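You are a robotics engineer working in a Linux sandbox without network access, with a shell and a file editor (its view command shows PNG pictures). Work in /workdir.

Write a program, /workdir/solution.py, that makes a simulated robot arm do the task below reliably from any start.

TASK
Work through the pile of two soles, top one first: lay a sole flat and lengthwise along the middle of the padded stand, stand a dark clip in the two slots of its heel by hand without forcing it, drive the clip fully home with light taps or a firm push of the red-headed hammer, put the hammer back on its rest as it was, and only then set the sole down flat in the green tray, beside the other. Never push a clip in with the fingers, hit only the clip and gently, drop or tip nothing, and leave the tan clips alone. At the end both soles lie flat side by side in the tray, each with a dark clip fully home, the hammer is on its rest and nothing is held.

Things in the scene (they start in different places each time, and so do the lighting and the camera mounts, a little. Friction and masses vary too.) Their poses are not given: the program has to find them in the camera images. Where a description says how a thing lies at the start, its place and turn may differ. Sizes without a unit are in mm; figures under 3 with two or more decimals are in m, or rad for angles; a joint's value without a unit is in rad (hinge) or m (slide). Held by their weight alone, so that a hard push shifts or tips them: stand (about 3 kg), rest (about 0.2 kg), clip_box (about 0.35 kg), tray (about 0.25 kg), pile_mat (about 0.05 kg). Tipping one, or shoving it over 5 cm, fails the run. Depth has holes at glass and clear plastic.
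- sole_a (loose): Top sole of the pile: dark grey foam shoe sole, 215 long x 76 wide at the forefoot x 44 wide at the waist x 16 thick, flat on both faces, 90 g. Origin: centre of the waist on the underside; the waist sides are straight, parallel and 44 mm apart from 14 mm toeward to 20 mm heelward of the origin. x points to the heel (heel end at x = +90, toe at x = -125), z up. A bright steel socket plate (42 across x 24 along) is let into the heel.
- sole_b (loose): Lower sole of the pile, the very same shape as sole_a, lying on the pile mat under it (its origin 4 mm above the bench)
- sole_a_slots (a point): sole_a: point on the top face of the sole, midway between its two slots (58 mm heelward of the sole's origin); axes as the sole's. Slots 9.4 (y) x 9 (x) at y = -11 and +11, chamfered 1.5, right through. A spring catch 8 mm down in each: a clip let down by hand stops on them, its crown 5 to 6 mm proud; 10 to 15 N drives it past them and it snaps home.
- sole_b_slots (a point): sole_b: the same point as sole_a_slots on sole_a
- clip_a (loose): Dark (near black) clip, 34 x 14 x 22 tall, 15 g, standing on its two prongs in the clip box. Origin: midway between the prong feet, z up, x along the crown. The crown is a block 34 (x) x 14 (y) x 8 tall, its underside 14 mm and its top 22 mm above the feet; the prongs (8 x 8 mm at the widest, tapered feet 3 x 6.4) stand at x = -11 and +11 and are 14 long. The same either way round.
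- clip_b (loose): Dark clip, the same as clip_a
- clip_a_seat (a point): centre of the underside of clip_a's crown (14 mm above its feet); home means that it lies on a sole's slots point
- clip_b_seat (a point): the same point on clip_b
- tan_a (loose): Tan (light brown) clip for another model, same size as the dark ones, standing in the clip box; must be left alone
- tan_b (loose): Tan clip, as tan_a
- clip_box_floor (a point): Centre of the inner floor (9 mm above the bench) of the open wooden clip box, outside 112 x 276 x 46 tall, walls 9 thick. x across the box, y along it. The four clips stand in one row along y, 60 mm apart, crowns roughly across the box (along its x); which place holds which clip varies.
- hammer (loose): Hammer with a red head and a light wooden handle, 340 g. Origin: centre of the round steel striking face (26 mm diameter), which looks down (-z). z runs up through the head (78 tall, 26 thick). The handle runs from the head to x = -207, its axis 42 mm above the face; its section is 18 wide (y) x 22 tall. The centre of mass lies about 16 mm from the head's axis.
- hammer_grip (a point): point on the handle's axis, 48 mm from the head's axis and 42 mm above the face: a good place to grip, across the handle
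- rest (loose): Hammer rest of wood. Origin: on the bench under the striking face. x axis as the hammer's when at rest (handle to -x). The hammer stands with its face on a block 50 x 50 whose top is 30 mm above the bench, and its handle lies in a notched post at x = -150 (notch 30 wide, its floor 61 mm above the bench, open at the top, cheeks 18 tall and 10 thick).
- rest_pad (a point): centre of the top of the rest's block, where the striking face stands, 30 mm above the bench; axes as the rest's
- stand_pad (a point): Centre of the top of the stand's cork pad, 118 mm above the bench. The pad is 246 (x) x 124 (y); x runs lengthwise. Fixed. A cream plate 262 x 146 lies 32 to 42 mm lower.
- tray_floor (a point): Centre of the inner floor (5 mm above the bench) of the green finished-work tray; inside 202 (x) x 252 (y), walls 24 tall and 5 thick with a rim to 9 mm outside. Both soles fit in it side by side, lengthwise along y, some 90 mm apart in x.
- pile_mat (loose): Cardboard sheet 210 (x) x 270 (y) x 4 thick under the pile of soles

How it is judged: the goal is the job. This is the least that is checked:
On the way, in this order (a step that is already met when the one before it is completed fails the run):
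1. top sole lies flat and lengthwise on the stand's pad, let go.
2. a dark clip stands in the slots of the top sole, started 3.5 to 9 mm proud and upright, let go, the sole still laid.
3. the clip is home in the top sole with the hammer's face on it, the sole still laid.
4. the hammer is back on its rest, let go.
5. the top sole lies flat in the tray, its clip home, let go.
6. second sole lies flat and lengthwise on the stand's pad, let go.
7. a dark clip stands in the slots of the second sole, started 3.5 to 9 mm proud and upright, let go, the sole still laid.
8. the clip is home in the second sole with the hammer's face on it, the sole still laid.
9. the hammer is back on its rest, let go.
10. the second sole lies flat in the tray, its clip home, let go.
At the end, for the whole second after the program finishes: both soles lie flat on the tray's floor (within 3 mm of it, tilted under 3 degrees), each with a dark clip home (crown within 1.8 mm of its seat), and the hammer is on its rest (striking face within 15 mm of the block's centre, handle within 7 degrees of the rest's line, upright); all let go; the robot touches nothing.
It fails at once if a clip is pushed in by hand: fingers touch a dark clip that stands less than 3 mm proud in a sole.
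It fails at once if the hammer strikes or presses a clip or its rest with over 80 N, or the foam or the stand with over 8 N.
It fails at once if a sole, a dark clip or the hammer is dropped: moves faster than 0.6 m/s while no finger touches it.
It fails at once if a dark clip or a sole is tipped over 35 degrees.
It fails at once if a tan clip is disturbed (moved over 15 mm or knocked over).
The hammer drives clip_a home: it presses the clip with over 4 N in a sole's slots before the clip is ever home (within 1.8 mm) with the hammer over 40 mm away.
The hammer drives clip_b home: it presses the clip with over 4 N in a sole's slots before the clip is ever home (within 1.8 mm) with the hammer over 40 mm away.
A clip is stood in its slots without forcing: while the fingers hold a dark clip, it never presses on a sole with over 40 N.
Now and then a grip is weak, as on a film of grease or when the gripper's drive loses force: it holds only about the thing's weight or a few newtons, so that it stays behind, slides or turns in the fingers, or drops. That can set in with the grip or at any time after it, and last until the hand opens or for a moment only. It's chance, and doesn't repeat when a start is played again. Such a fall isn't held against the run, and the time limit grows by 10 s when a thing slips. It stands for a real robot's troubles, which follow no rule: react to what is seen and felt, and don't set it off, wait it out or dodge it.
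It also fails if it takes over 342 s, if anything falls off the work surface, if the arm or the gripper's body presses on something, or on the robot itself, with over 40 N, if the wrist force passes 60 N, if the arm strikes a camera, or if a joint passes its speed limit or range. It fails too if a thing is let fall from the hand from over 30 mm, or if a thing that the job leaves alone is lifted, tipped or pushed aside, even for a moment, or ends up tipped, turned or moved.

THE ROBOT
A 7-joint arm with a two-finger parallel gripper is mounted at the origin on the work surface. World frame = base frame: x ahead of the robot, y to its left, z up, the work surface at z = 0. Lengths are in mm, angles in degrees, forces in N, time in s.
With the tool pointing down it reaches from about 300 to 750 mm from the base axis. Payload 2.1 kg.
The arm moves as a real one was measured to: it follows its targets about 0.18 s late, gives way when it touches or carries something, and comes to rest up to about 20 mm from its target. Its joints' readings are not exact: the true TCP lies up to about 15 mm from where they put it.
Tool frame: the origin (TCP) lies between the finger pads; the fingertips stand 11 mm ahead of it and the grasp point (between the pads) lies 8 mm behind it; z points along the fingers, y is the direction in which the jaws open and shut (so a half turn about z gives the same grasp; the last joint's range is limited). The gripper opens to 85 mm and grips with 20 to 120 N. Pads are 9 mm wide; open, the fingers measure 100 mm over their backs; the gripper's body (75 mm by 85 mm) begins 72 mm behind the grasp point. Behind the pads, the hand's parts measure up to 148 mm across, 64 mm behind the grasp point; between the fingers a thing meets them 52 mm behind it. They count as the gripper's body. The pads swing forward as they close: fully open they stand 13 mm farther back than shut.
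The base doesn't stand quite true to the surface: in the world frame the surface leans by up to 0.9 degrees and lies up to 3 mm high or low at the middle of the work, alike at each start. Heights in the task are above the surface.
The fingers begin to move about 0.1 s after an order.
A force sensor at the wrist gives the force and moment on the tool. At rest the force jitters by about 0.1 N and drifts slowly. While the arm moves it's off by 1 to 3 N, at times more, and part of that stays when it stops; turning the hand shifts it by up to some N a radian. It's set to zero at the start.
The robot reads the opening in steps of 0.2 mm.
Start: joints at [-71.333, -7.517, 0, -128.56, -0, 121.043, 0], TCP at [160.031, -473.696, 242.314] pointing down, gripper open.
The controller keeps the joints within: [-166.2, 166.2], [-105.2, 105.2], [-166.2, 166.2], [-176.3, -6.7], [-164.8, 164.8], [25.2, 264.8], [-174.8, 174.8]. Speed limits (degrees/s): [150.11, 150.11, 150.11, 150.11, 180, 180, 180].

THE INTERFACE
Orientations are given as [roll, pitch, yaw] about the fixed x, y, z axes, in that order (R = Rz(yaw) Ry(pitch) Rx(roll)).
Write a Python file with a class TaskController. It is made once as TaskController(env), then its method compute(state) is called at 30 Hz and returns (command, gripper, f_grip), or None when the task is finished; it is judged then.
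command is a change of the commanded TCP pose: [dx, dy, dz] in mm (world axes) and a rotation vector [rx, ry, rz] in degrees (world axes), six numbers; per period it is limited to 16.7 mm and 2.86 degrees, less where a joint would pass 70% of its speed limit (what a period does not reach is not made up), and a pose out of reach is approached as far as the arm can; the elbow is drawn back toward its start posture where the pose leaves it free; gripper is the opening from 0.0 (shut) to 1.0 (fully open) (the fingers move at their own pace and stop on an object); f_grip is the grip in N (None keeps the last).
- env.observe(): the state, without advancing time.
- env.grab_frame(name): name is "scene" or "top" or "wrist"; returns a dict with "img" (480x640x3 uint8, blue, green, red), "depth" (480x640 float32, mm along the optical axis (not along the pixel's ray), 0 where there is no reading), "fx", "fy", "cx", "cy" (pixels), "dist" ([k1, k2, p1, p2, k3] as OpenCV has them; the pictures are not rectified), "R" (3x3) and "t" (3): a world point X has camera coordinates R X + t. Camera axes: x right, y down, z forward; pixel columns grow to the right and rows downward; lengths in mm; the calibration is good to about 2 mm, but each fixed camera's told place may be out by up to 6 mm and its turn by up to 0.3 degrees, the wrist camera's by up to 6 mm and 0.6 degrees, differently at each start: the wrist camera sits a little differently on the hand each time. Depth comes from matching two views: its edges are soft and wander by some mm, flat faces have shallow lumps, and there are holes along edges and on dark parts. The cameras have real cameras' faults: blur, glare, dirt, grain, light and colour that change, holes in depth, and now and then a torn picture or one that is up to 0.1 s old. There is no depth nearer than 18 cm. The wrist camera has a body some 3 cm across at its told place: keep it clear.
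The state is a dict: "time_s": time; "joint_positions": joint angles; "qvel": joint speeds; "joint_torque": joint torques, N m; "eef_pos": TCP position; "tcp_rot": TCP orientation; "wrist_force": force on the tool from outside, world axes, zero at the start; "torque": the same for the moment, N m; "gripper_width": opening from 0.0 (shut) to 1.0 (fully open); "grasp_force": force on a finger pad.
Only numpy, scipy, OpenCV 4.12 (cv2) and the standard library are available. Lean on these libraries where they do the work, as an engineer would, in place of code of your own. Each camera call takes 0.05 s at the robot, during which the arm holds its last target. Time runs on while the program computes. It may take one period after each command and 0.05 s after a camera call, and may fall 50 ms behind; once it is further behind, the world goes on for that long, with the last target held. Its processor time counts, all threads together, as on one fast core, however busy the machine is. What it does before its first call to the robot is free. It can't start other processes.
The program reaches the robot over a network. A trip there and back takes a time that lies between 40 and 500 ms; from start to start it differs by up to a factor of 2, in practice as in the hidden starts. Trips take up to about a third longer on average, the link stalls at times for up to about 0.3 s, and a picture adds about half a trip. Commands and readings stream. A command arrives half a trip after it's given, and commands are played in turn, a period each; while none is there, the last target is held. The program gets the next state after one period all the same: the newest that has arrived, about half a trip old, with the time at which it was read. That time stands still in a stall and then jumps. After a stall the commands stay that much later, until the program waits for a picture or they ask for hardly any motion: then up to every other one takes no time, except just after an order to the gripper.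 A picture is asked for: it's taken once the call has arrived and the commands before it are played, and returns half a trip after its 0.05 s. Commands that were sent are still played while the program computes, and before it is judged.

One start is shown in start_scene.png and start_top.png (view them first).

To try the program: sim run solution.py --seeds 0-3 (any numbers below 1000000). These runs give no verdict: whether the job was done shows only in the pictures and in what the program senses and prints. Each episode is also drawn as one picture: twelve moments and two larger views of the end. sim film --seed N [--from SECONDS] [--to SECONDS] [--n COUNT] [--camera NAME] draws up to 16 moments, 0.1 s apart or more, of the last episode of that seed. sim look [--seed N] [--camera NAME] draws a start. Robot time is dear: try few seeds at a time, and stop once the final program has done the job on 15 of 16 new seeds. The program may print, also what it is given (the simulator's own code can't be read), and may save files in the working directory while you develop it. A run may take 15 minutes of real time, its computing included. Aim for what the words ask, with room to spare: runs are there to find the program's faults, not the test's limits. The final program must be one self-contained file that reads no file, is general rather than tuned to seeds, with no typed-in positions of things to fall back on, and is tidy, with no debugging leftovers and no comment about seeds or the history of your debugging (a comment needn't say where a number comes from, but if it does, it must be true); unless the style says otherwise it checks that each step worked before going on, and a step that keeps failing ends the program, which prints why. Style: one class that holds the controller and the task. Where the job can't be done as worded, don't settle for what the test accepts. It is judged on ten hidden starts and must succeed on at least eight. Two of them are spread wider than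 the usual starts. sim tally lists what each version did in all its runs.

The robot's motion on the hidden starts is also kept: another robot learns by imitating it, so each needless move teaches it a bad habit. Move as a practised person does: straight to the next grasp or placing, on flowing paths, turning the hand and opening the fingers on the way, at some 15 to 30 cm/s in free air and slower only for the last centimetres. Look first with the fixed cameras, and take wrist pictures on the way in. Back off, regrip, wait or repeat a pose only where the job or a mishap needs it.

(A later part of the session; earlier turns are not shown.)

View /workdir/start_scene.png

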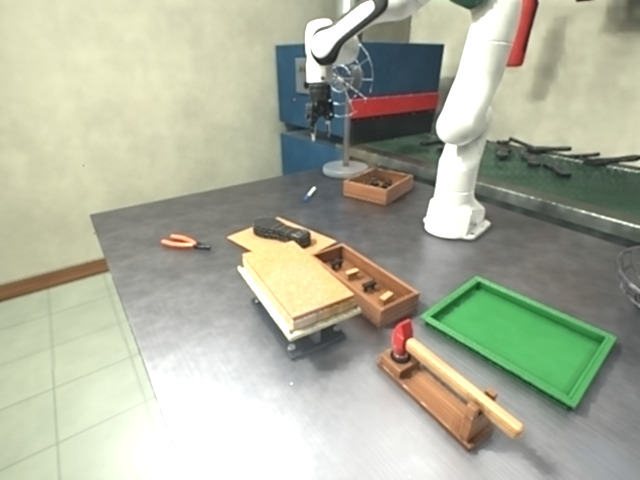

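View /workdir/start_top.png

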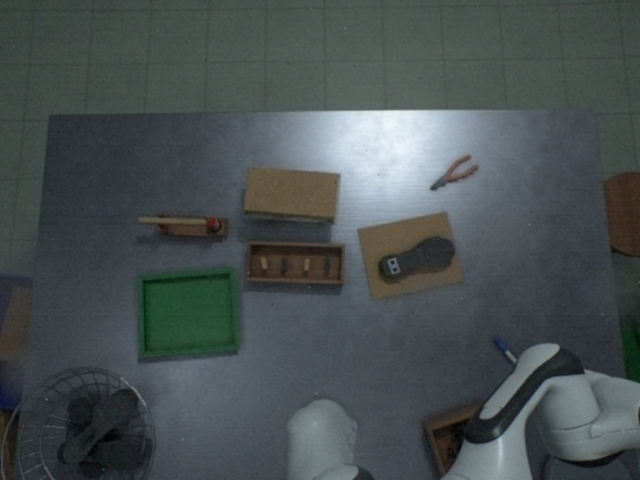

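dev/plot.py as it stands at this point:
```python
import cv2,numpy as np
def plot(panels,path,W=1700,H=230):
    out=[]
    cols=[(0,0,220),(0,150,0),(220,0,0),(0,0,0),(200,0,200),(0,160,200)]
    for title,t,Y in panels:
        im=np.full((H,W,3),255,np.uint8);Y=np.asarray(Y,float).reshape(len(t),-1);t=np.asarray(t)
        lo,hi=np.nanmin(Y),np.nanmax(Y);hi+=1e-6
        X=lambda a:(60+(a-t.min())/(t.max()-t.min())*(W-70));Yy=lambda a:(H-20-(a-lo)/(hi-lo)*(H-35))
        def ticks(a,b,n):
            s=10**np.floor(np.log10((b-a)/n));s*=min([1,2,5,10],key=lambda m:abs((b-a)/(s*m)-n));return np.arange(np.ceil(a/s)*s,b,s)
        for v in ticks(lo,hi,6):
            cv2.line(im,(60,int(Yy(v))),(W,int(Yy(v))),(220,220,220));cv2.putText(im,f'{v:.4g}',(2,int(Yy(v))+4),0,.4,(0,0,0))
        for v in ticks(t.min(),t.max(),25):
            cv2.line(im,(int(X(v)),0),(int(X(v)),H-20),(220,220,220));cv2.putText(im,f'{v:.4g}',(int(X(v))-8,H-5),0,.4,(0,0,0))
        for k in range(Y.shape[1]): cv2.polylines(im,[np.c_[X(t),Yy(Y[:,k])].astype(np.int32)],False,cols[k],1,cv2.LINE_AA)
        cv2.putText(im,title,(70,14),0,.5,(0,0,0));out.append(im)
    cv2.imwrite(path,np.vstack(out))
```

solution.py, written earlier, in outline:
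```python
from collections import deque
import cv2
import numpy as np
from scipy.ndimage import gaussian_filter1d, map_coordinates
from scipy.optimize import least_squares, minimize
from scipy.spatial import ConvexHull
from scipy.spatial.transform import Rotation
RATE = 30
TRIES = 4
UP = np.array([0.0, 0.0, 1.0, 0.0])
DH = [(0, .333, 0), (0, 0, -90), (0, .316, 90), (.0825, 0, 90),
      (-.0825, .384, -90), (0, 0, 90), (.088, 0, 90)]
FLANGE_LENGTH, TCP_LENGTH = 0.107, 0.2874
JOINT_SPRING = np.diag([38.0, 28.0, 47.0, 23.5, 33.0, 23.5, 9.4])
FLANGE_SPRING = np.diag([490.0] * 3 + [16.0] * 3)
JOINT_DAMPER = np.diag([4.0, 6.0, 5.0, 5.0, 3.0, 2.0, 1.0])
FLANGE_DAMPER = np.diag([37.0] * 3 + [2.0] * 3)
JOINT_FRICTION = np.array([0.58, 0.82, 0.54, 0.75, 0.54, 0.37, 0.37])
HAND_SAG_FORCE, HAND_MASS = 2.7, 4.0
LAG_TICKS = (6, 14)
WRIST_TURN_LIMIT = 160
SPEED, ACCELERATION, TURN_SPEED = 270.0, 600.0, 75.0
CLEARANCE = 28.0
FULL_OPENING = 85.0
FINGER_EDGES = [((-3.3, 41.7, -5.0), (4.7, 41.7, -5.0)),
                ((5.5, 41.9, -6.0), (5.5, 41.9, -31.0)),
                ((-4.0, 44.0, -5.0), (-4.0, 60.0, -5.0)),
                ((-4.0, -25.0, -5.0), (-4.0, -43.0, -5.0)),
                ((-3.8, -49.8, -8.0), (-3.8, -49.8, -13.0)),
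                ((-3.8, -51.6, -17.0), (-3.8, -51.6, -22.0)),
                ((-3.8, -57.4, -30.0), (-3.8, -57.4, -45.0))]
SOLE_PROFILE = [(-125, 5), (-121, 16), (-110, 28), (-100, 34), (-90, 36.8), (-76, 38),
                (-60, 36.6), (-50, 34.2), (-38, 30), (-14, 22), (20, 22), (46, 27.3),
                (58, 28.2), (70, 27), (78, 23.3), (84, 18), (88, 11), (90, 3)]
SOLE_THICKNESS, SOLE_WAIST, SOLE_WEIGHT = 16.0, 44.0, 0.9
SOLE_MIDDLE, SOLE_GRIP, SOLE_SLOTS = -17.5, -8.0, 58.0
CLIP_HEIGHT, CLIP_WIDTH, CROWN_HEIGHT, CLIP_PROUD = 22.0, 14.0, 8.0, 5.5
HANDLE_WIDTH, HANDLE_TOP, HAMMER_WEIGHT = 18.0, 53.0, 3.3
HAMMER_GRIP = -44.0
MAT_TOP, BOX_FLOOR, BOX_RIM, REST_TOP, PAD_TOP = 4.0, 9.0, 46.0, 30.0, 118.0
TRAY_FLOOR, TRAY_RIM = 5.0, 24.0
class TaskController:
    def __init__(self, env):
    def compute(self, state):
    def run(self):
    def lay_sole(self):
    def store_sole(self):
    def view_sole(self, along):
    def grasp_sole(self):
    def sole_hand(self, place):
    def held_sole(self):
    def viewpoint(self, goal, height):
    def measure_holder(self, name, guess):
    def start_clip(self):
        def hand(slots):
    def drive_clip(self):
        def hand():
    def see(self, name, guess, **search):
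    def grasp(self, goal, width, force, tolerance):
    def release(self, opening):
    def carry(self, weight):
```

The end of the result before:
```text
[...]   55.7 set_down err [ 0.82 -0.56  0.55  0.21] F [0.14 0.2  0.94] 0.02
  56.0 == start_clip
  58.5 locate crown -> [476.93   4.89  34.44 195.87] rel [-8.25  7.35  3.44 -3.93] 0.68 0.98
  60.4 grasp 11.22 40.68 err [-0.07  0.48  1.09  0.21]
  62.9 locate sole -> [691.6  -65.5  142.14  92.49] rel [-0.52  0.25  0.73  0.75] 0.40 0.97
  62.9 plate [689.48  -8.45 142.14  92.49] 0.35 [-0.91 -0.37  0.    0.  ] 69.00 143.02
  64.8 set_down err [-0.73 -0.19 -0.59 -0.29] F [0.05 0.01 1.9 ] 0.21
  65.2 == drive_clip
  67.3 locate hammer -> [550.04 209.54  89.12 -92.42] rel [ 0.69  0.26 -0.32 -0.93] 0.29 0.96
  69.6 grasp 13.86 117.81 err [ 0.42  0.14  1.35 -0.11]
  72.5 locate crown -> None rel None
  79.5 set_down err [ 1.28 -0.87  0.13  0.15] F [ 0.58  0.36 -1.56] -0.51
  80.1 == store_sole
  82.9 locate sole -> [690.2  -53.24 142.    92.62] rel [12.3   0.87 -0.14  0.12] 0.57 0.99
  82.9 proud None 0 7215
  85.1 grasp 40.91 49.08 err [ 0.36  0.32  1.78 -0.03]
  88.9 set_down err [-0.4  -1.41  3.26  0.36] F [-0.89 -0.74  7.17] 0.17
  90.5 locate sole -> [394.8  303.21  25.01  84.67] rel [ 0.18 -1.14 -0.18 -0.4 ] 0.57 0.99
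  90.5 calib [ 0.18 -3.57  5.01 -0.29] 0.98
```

```bash
cd /workdir/dev; python3 show.py 4 15 40 >/dev/null; cp ../m2.png ../m3.png; cp ../m.png ../m4.png;  python3 show.py 3;python3 show.py 2 
```

View /workdir/m3.png

View /workdir/m4.png

View /workdir/m2.png

```text
   0.0 == lay_sole
   4.8 locate sole -> [321.65 298.71  38.19  90.08] rel [ 3.32 -4.88  2.19 -3.11] 0.55 0.99
   6.9 grasp 42.45 42.31 err [ 3.34 -2.82  1.14 -0.03]
   9.8 locate pad -> [644.04 -35.38 124.37  80.71] rel [-5.04 -4.41  6.37 -1.92] 0.16 0.99
  11.9 set_down err [ 0.63 -0.68  1.01 -0.03] F [-1.28 -0.19  4.05] 0.30
  12.2 == start_clip
  14.6 locate crown -> [462.59  66.13  33.96 174.19] rel [-5.05  0.44  2.96 -0.03] 0.74 0.99
  17.0 grasp 11.22 40.89 err [ 1.58 -0.02 -0.27  0.27]
  19.4 locate sole -> [647.49 -15.21 140.99  81.34] rel [ 3.53  0.59 -0.38  0.66] 0.40 0.97
  19.4 plate [657.01  41.34 140.99  81.34] 0.33 [-0.66 -0.89  0.    0.  ] 49.67 116.38
  20.6 guard stop [-0.   -0.    8.53 -0.  ]
  21.1 set_down err [ 1.27 -2.36  8.62 -0.22] F [ 0.1  -0.19  1.56] -0.00
  22.0 locate sole -> [647.41 -15.16 141.01  81.35] rel [0.03 0.09 0.01 0.02] 0.41 0.97
  22.0 plate [656.95  41.24 141.01  81.35] 0.34 [-0.8  -0.95  0.    0.  ] 49.67 114.52
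  23.9 set_down err [-0.76  0.94 -0.38 -0.02] F [-0.57  0.07  2.34] -0.66
  24.2 == drive_clip
  26.6 locate hammer -> [685.15 183.81  91.15 -87.13] rel [ 3.55  9.25  8.15 -1.08] 0.33 0.95
  28.8 grasp 14.30 113.95 err [-0.12 -0.21  0.6  -0.01]
  31.0 locate crown -> [654.82  43.6  154.73  -9.24] rel [-1.56  1.2   0.61 -0.57] 0.91 0.99
  36.7 set_down err [ 0.85 -0.34  0.35  0.51] F [-0.73 -0.6   0.97] 0.05
  37.1 == store_sole
  39.4 locate sole -> [648.32 -13.83 140.73  80.77] rel [ 1.46 -0.7  -0.28 -0.58] 0.54 0.99
  39.4 proud -0.13 1243 7747
  41.7 grasp 41.13 48.69 err [-0.04  0.15  1.88 -0.07]
  43.9 locate tray -> [ 464.62 -334.9    23.46   89.92] rel [ 1.36  1.36 -0.54 -1.53] 0.15 0.69
  46.3 set_down err [-1.53  1.32  1.34 -0.09] F [-0.58 -0.02  1.18] -0.13
  47.8 locate sole -> [ 418.6  -316.19   21.71   89.87] rel [-0.17 -0.47 -0.08  0.04] 0.58 1.00
  47.8 == lay_sole
  51.1 locate sole -> [328.08 301.62  22.59  95.36] rel [  5.87 -11.46   2.59   2.17] 0.62 0.98
  53.2 grasp 41.35 46.78 err [ 1.16 -0.75  1.1   0.19]
  56.9 set_down err [ 0.54  0.73 -0.18 -0.23] F [-0.77 -0.18  1.74] 0.26
  57.2 == start_clip
  59.5 locate crown -> [462.65   5.13  33.65 177.46] rel [-4.56 -0.1   2.65  3.07] 0.73 0.98
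  61.5 grasp 11.22 40.70 err [ 1.7  -0.62  0.43 -0.08]
  64.0 locate sole -> [647.25 -16.95 141.01  81.29] rel [0.4  0.26 0.82 0.82] 0.38 0.97
  64.0 plate [657.01  39.88 141.01  81.29] 0.31 [-0.35 -1.05  0.    0.  ] 46.96 105.34
  65.8 set_down err [-0.56  1.01 -0.39 -0.26] F [-0.33  0.03  2.28] -0.17
  66.2 == drive_clip
  68.8 locate hammer -> [686.09 183.85  90.92 -86.86] rel [ 0.01  0.93 -0.23  0.27] 0.29 0.96
  71.0 grasp 14.30 113.40 err [ 0.49 -0.2   1.08 -0.07]
  73.4 locate crown -> [654.66  42.29 154.88  -9.48] rel [-1.99  1.11  0.76 -0.51] 0.90 0.99
  79.1 set_down err [ 0.53 -0.43  0.31  0.52] F [-0.5  -0.12  0.54] -0.57
  79.4 == store_sole
  81.4 locate sole -> [648.2  -14.87 140.68  80.4 ] rel [ 2.2  -0.63 -0.33 -0.89] 0.55 0.99
  81.4 proud -0.08 1217 7665
  83.9 grasp 41.13 49.14 err [-0.03  0.38  1.66 -0.08]
  87.3 set_down err [-2.65  1.84  3.31 -0.04] F [-0.72  0.21  1.76] -0.15
  89.3 locate sole -> [ 507.75 -316.31   23.56   90.14] rel [-0.68 -0.75 -0.21  0.26] 0.57 0.99
  89.3 calib [ 0.4  -0.82 -2.2  -0.08] 0.99
   0.0 == lay_sole
   3.5 locate sole -> [ 506.33 -330.56   39.35   80.51] rel [-10.3    3.33   3.35  -1.73] 0.57 0.98
   6.0 grasp 40.91 48.77 err [ 0.49 -0.2   1.52 -0.29]
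   8.4 locate pad -> [649.82 -37.24 125.52  86.55] rel [-10.82  -1.6    7.52  -0.92] 0.18 0.99
  10.6 set_down err [ 0.49 -0.78  0.18  0.1 ] F [-0.15 -0.14  0.41] -0.24
  11.1 == start_clip
  13.6 locate crown -> [439.85  79.98  34.98 181.09] rel [-0.39  5.74  3.98  0.13] 0.83 0.99
  15.6 grasp 11.22 40.95 err [-0.69 -0.14  1.15  0.05]
  18.3 locate sole -> [650.85 -17.78 142.17  87.42] rel [2.74 0.65 0.47 0.77] 0.45 0.97
  18.3 plate [654.21  39.12 142.17  87.42] 0.35 [-1.01 -0.79  0.    0.  ] 65.33 111.46
  20.3 set_down err [-0.62  0.36 -0.02 -0.11] F [-0.26  0.27  1.27] 0.37
  20.6 == drive_clip
  22.8 locate hammer -> [551.51 165.99  89.8  -94.49] rel [ 2.04  1.3   6.8  -0.79] 0.32 0.97
  25.1 grasp 13.86 119.76 err [ 0.66 -0.73  1.43  0.28]
  27.8 locate crown -> [652.08  40.4  156.34  -3.16] rel [-1.55  0.86  0.68 -0.46] 0.95 0.99
  33.6 set_down err [ 1.29 -0.65  0.31  0.03] F [-0.49  0.06 -1.58] 0.05
  34.2 == store_sole
  36.8 locate sole -> [651.17 -18.62 142.37  86.77] rel [-0.82 -0.36  0.2  -0.64] 0.59 0.99
  36.8 proud -0.33 1338 8292
  39.4 grasp 41.13 48.72 err [ 0.77  0.16  0.17 -0.05]
  42.4 locate tray -> None rel None 0.18 0.55
  43.0 locate tray -> None rel None 0.18 0.56
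  43.0 calib [1.39 2.82 3.   0.31] 1.00
```

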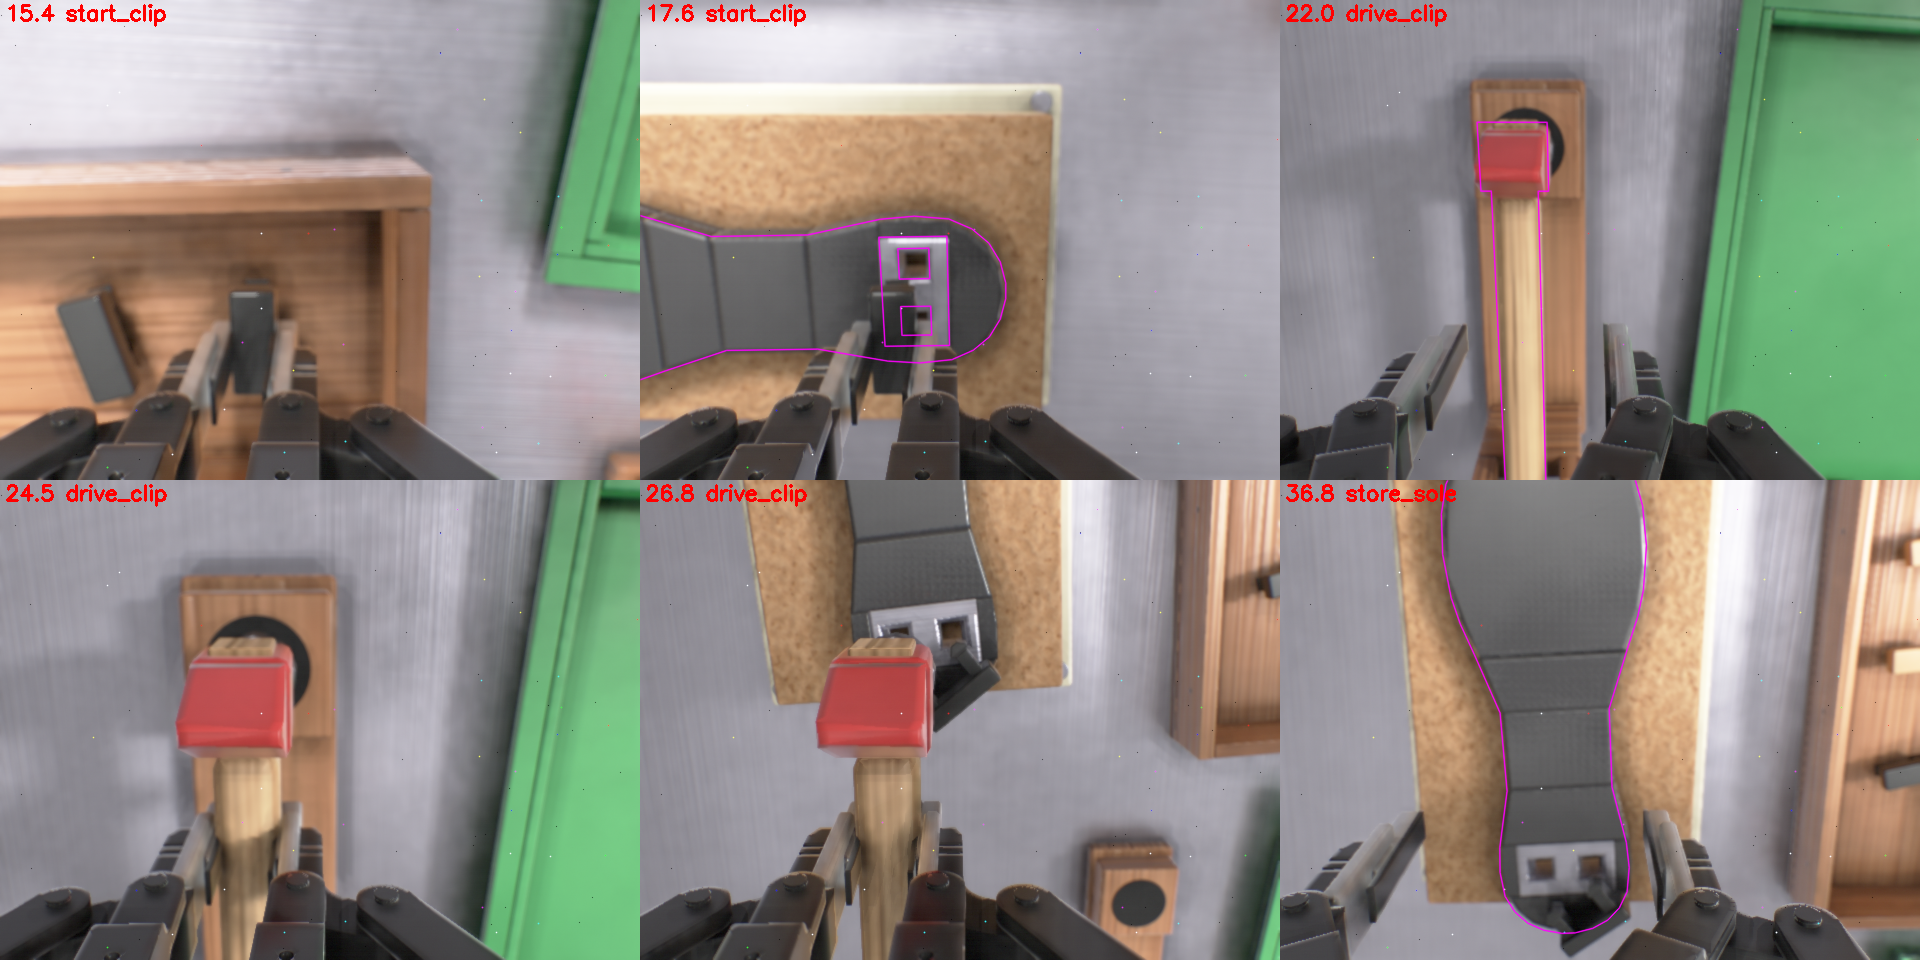

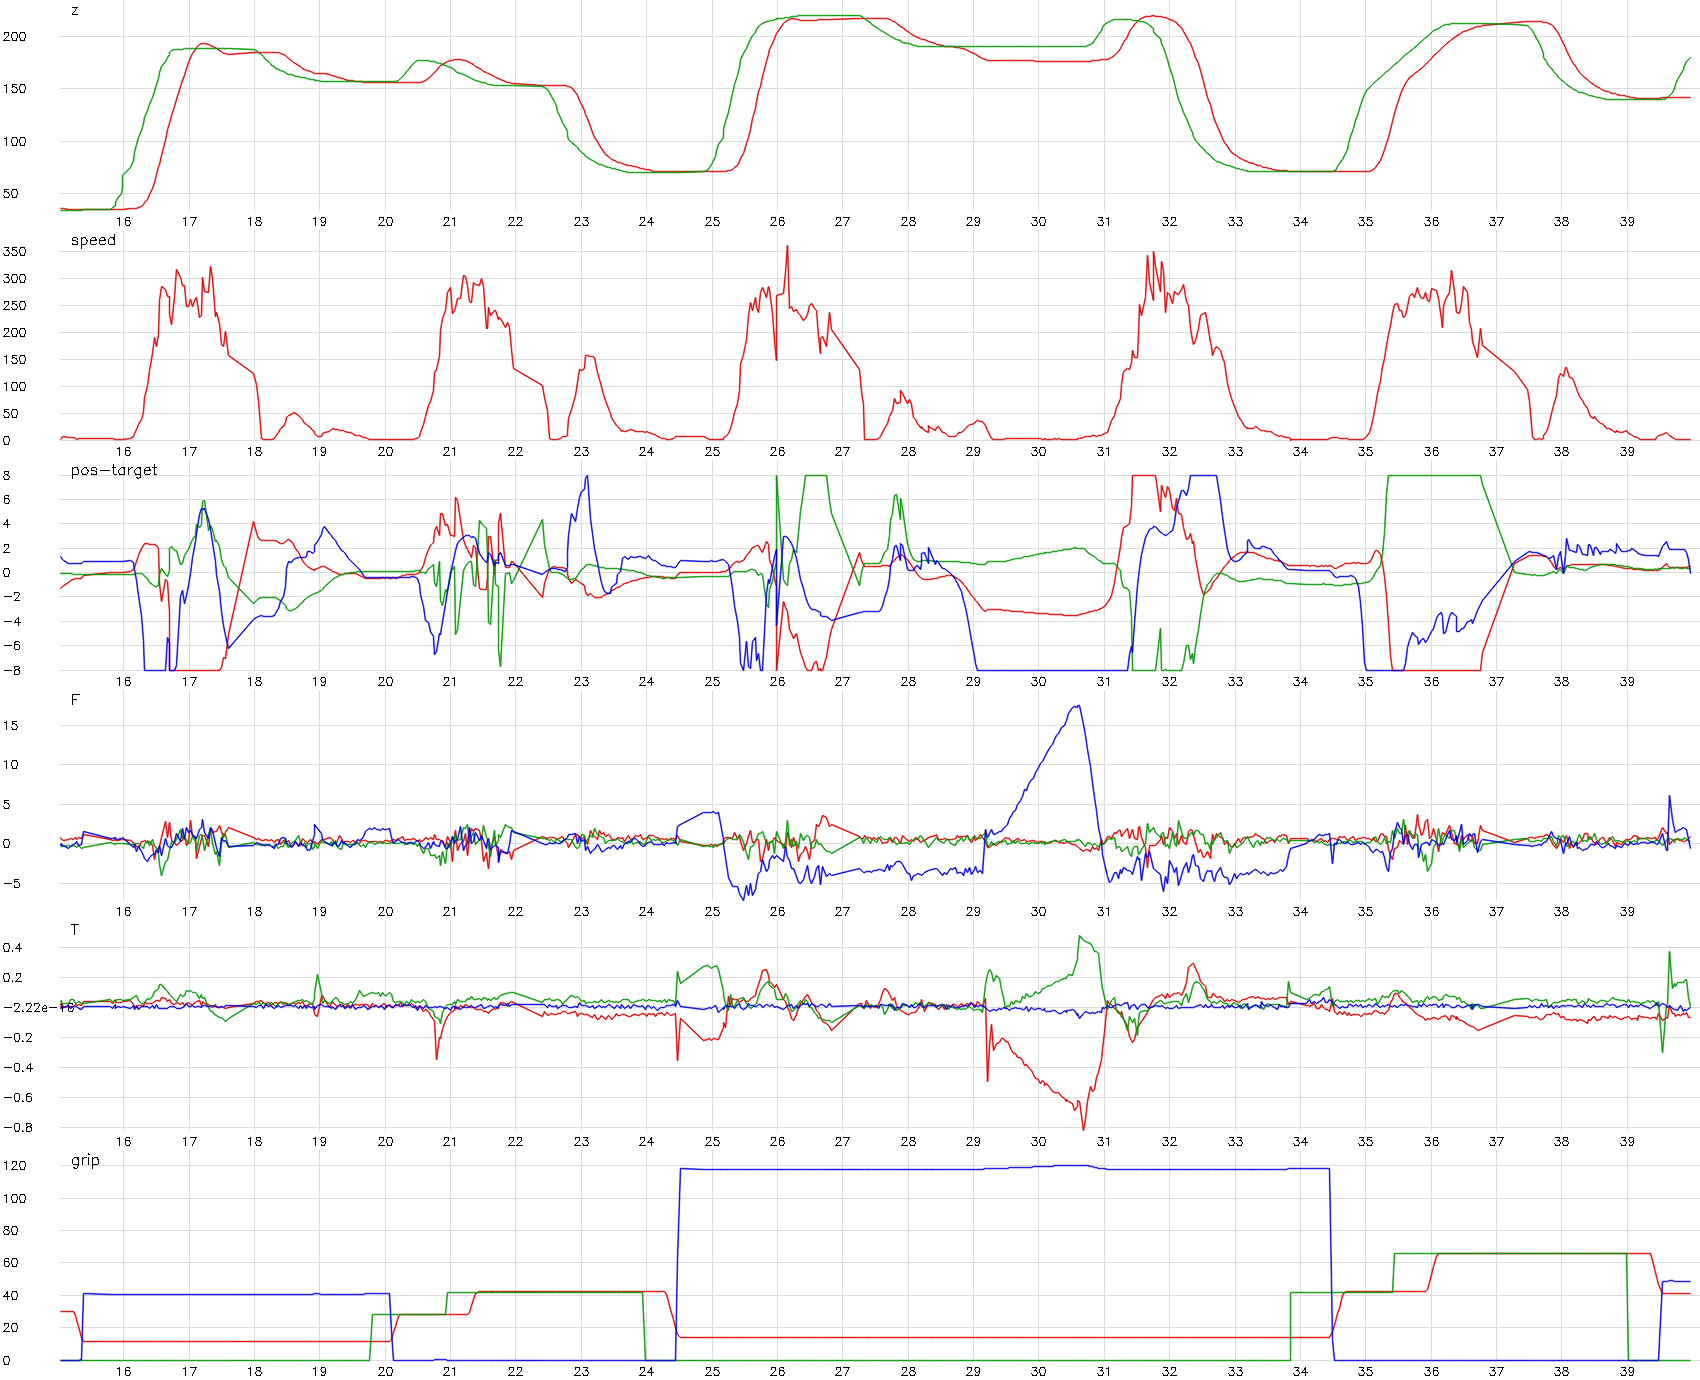

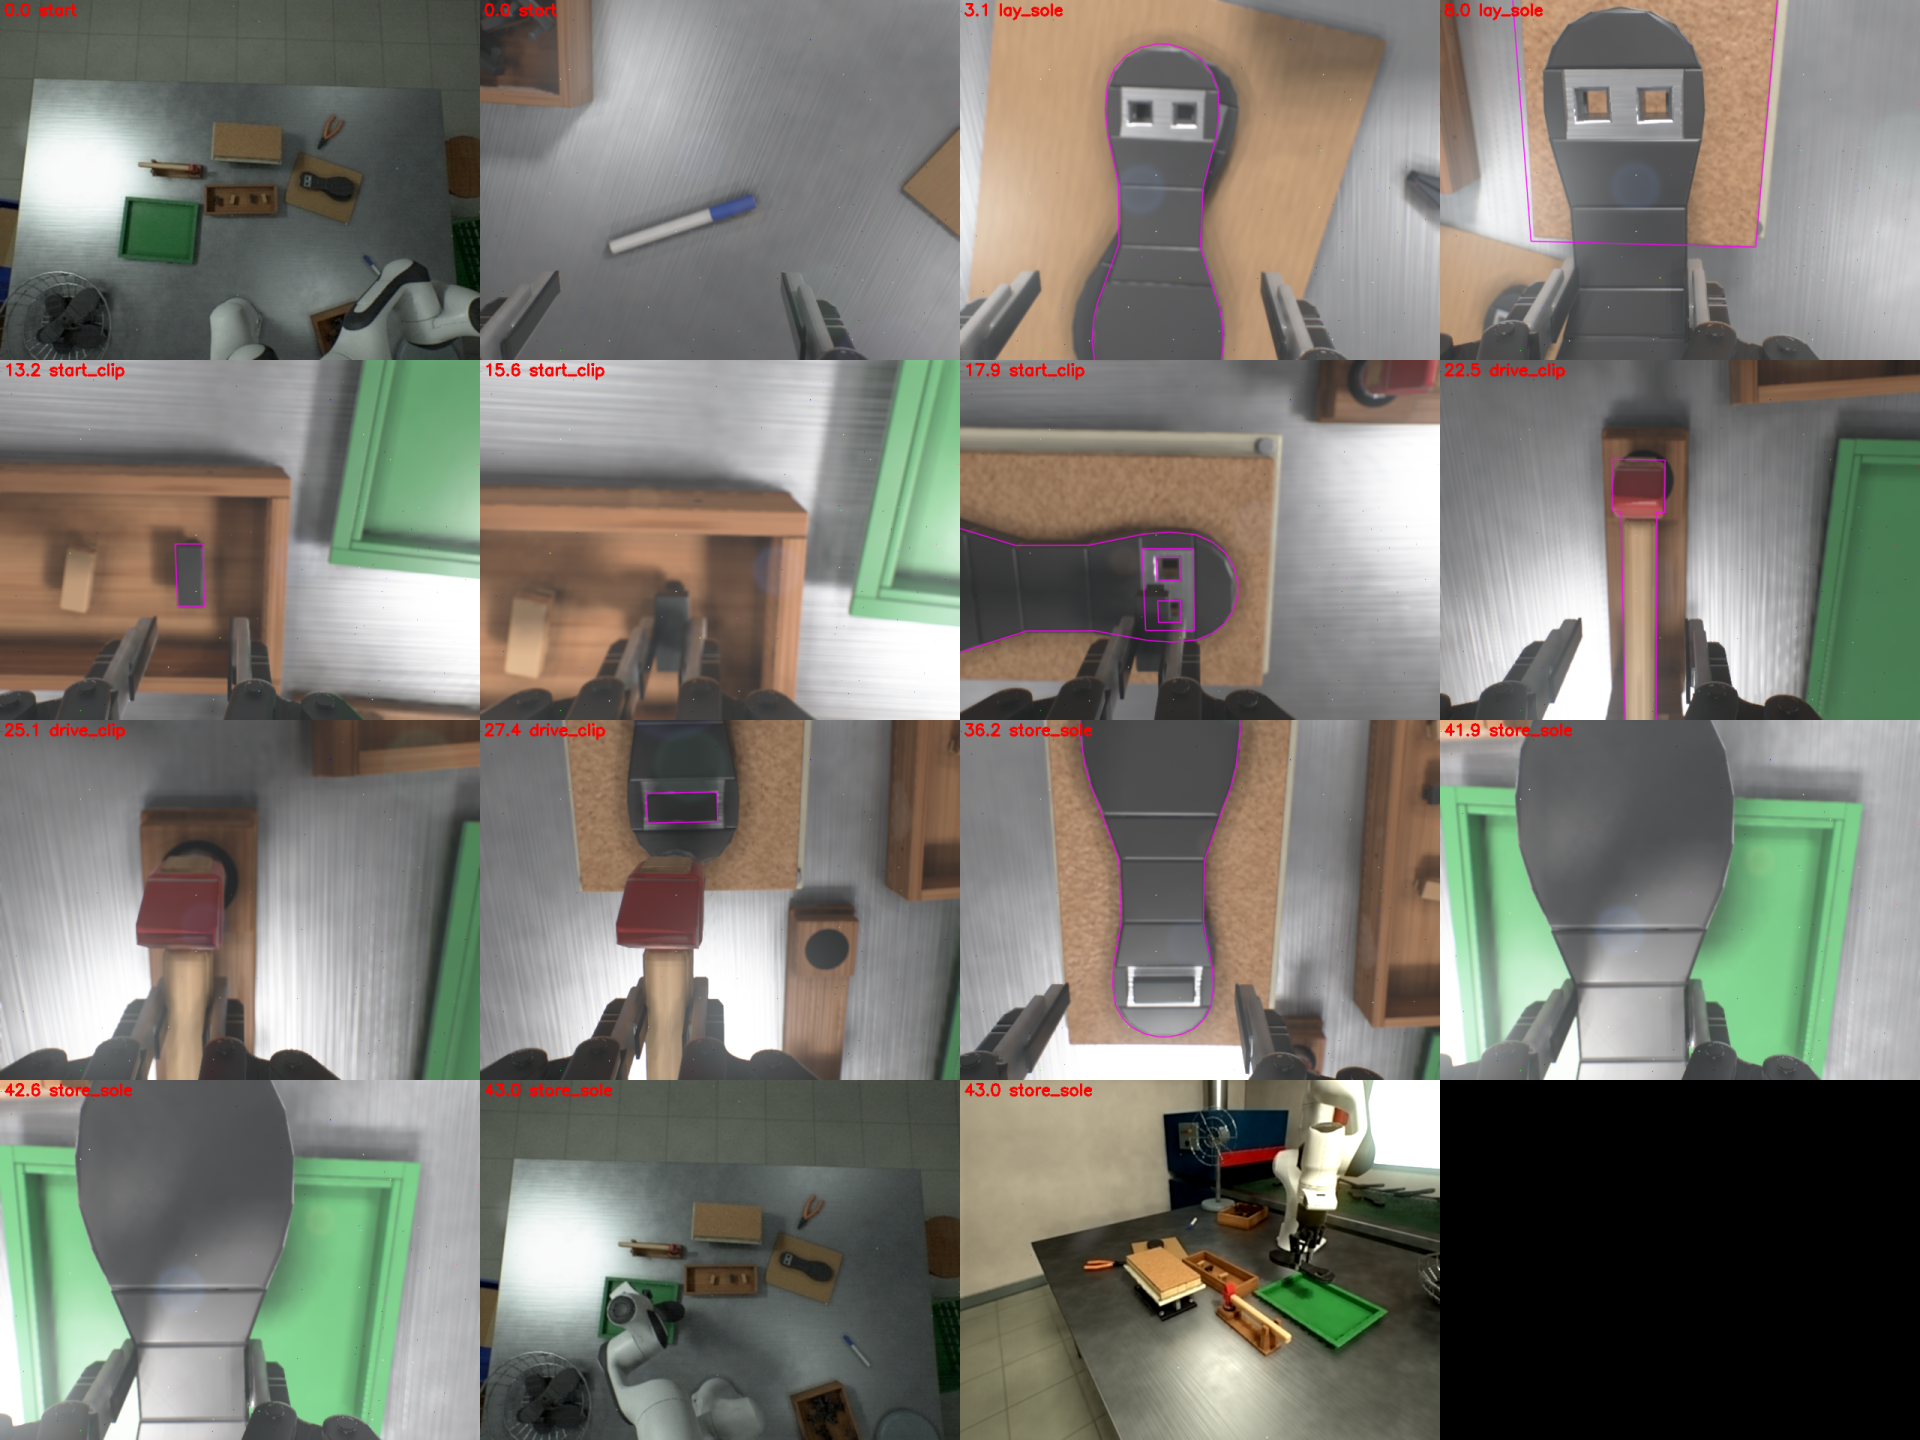

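```bash
cd /workdir/dev; cat > rep.py <<'E'
import sys,pickle,cv2,numpy as np;sys.path.insert(0,'/workdir')
from scipy.spatial.transform import Rotation as Rot
from solution import *
np.set_printoptions(precision=2,suppress=True,linewidth=200)
def load(s): return pickle.load(open(f'/workdir/data/s{s}.pkl','rb'))
def tile(ims,n):
    ims=list(ims)
    while len(ims)%n: ims.append(np.zeros_like(ims[0]))
    return np.vstack([np.hstack(ims[i:i+n]) for i in range(0,len(ims),n)])
class Env:
    def grab_frame(s,n): return s.f
c=TaskController(Env())
def frame(r):
    f=r['f'];c.env.f=dict(f,R=f['T'][:3,:3],t=f['T'][:3,3]);return c.picture(r['name'])
def hand(r):
    f=r['f'];R=f['R'].T@Rot.from_euler('xyz',[-16.58,.03,-90],degrees=True).as_matrix().T;return -f['R'].T@f['t']-R@[-80.55,-19.38,-159.8],R
E
cat > a1.py <<'E'
from rep import *
from plot import plot
ims=[];pan=[]
for s in (0,2,3,4):
    d=load(s)
    for i,r in enumerate(d['fr']):
        if r['tag'] in('pick_clip','start_clip') and not r['calls'] and r['name']=='wrist':
            f=frame(r);p,R=hand(r);clip=d['fr'][i-1]['calls'][0][4];yaw=np.degrees(np.arctan2(R[1,0],R[0,0]))
            cen=np.r_[p[:2]+R[:2,2]*(p[2]-clip[2]),clip[2],yaw]
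            im=c.flatten(f,f['img'],cen,(25,14),.1);rel=c.relative(cen,clip)
            cv2.rectangle(im,(int(80+rel[0]*10),70),(int(420+rel[0]*10),210),(0,255,0));ims.append(im);print(s,rel)
        for n,g,a,k,p in r['calls']:
            if n=='tray' and s in(3,4):
                f=frame(r);H=c.flatten(f,f['points'][...,2],p,(160,130),.5);P=f['points'].reshape(-1,3);P=P[np.isfinite(P[:,2])];L=(P[:,:2]-p[:2])@c.spin(p[3]);k=abs(L[:,0])<115
                y=L[k,1];z=P[k,2];yy=np.arange(-125,125,.5);pan.append((f'tray{s}',yy,[np.median(z[abs(y-v)<.4]) if (abs(y-v)<.4).any() else 0 for v in yy]))
    if s==3:
        for a,b in((3,8),(18,24)):
            L=[l for l in d['log'] if a<=l[0]['time_s']<=b];t=np.array([l[0]['time_s'] for l in L]);p=np.array([l[0]['eef_pos'] for l in L]);tg=np.array([l[1][:3] for l in L])
            pan.append(('err',t,np.clip(p-tg[np.maximum(np.arange(len(t))-9,0)],-6,6)));pan.append(('sent-target',t,np.clip(np.array([l[2] for l in L])-tg,-15,15)))
cv2.imwrite('/workdir/m2.png',tile(ims,3));plot(pan,'/workdir/m.png')
r=[r for r in load(1)['fr'] if r['calls']][-1];cv2.imwrite('/workdir/m3.png',np.hstack([r['f']['img'],cv2.applyColorMap(np.clip(r['f']['depth']-150,0,255).astype(np.uint8),2)]))
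E
python3 a1.py
```

View /workdir/m2.png

View /workdir/m.png

View /workdir/m3.png

```text
0 [ -2.44  -1.21   0.   180.22]
0 [ -1.22   0.48   0.   180.1 ]
2 [  0.62   0.07   0.   179.92]
3 [ -1.76  -0.13   0.   179.69]
3 [ -1.78   0.54   0.   180.08]
4 [ -0.01   0.15   0.   179.82]
4 [ -0.2   -0.43   0.   179.78]
```

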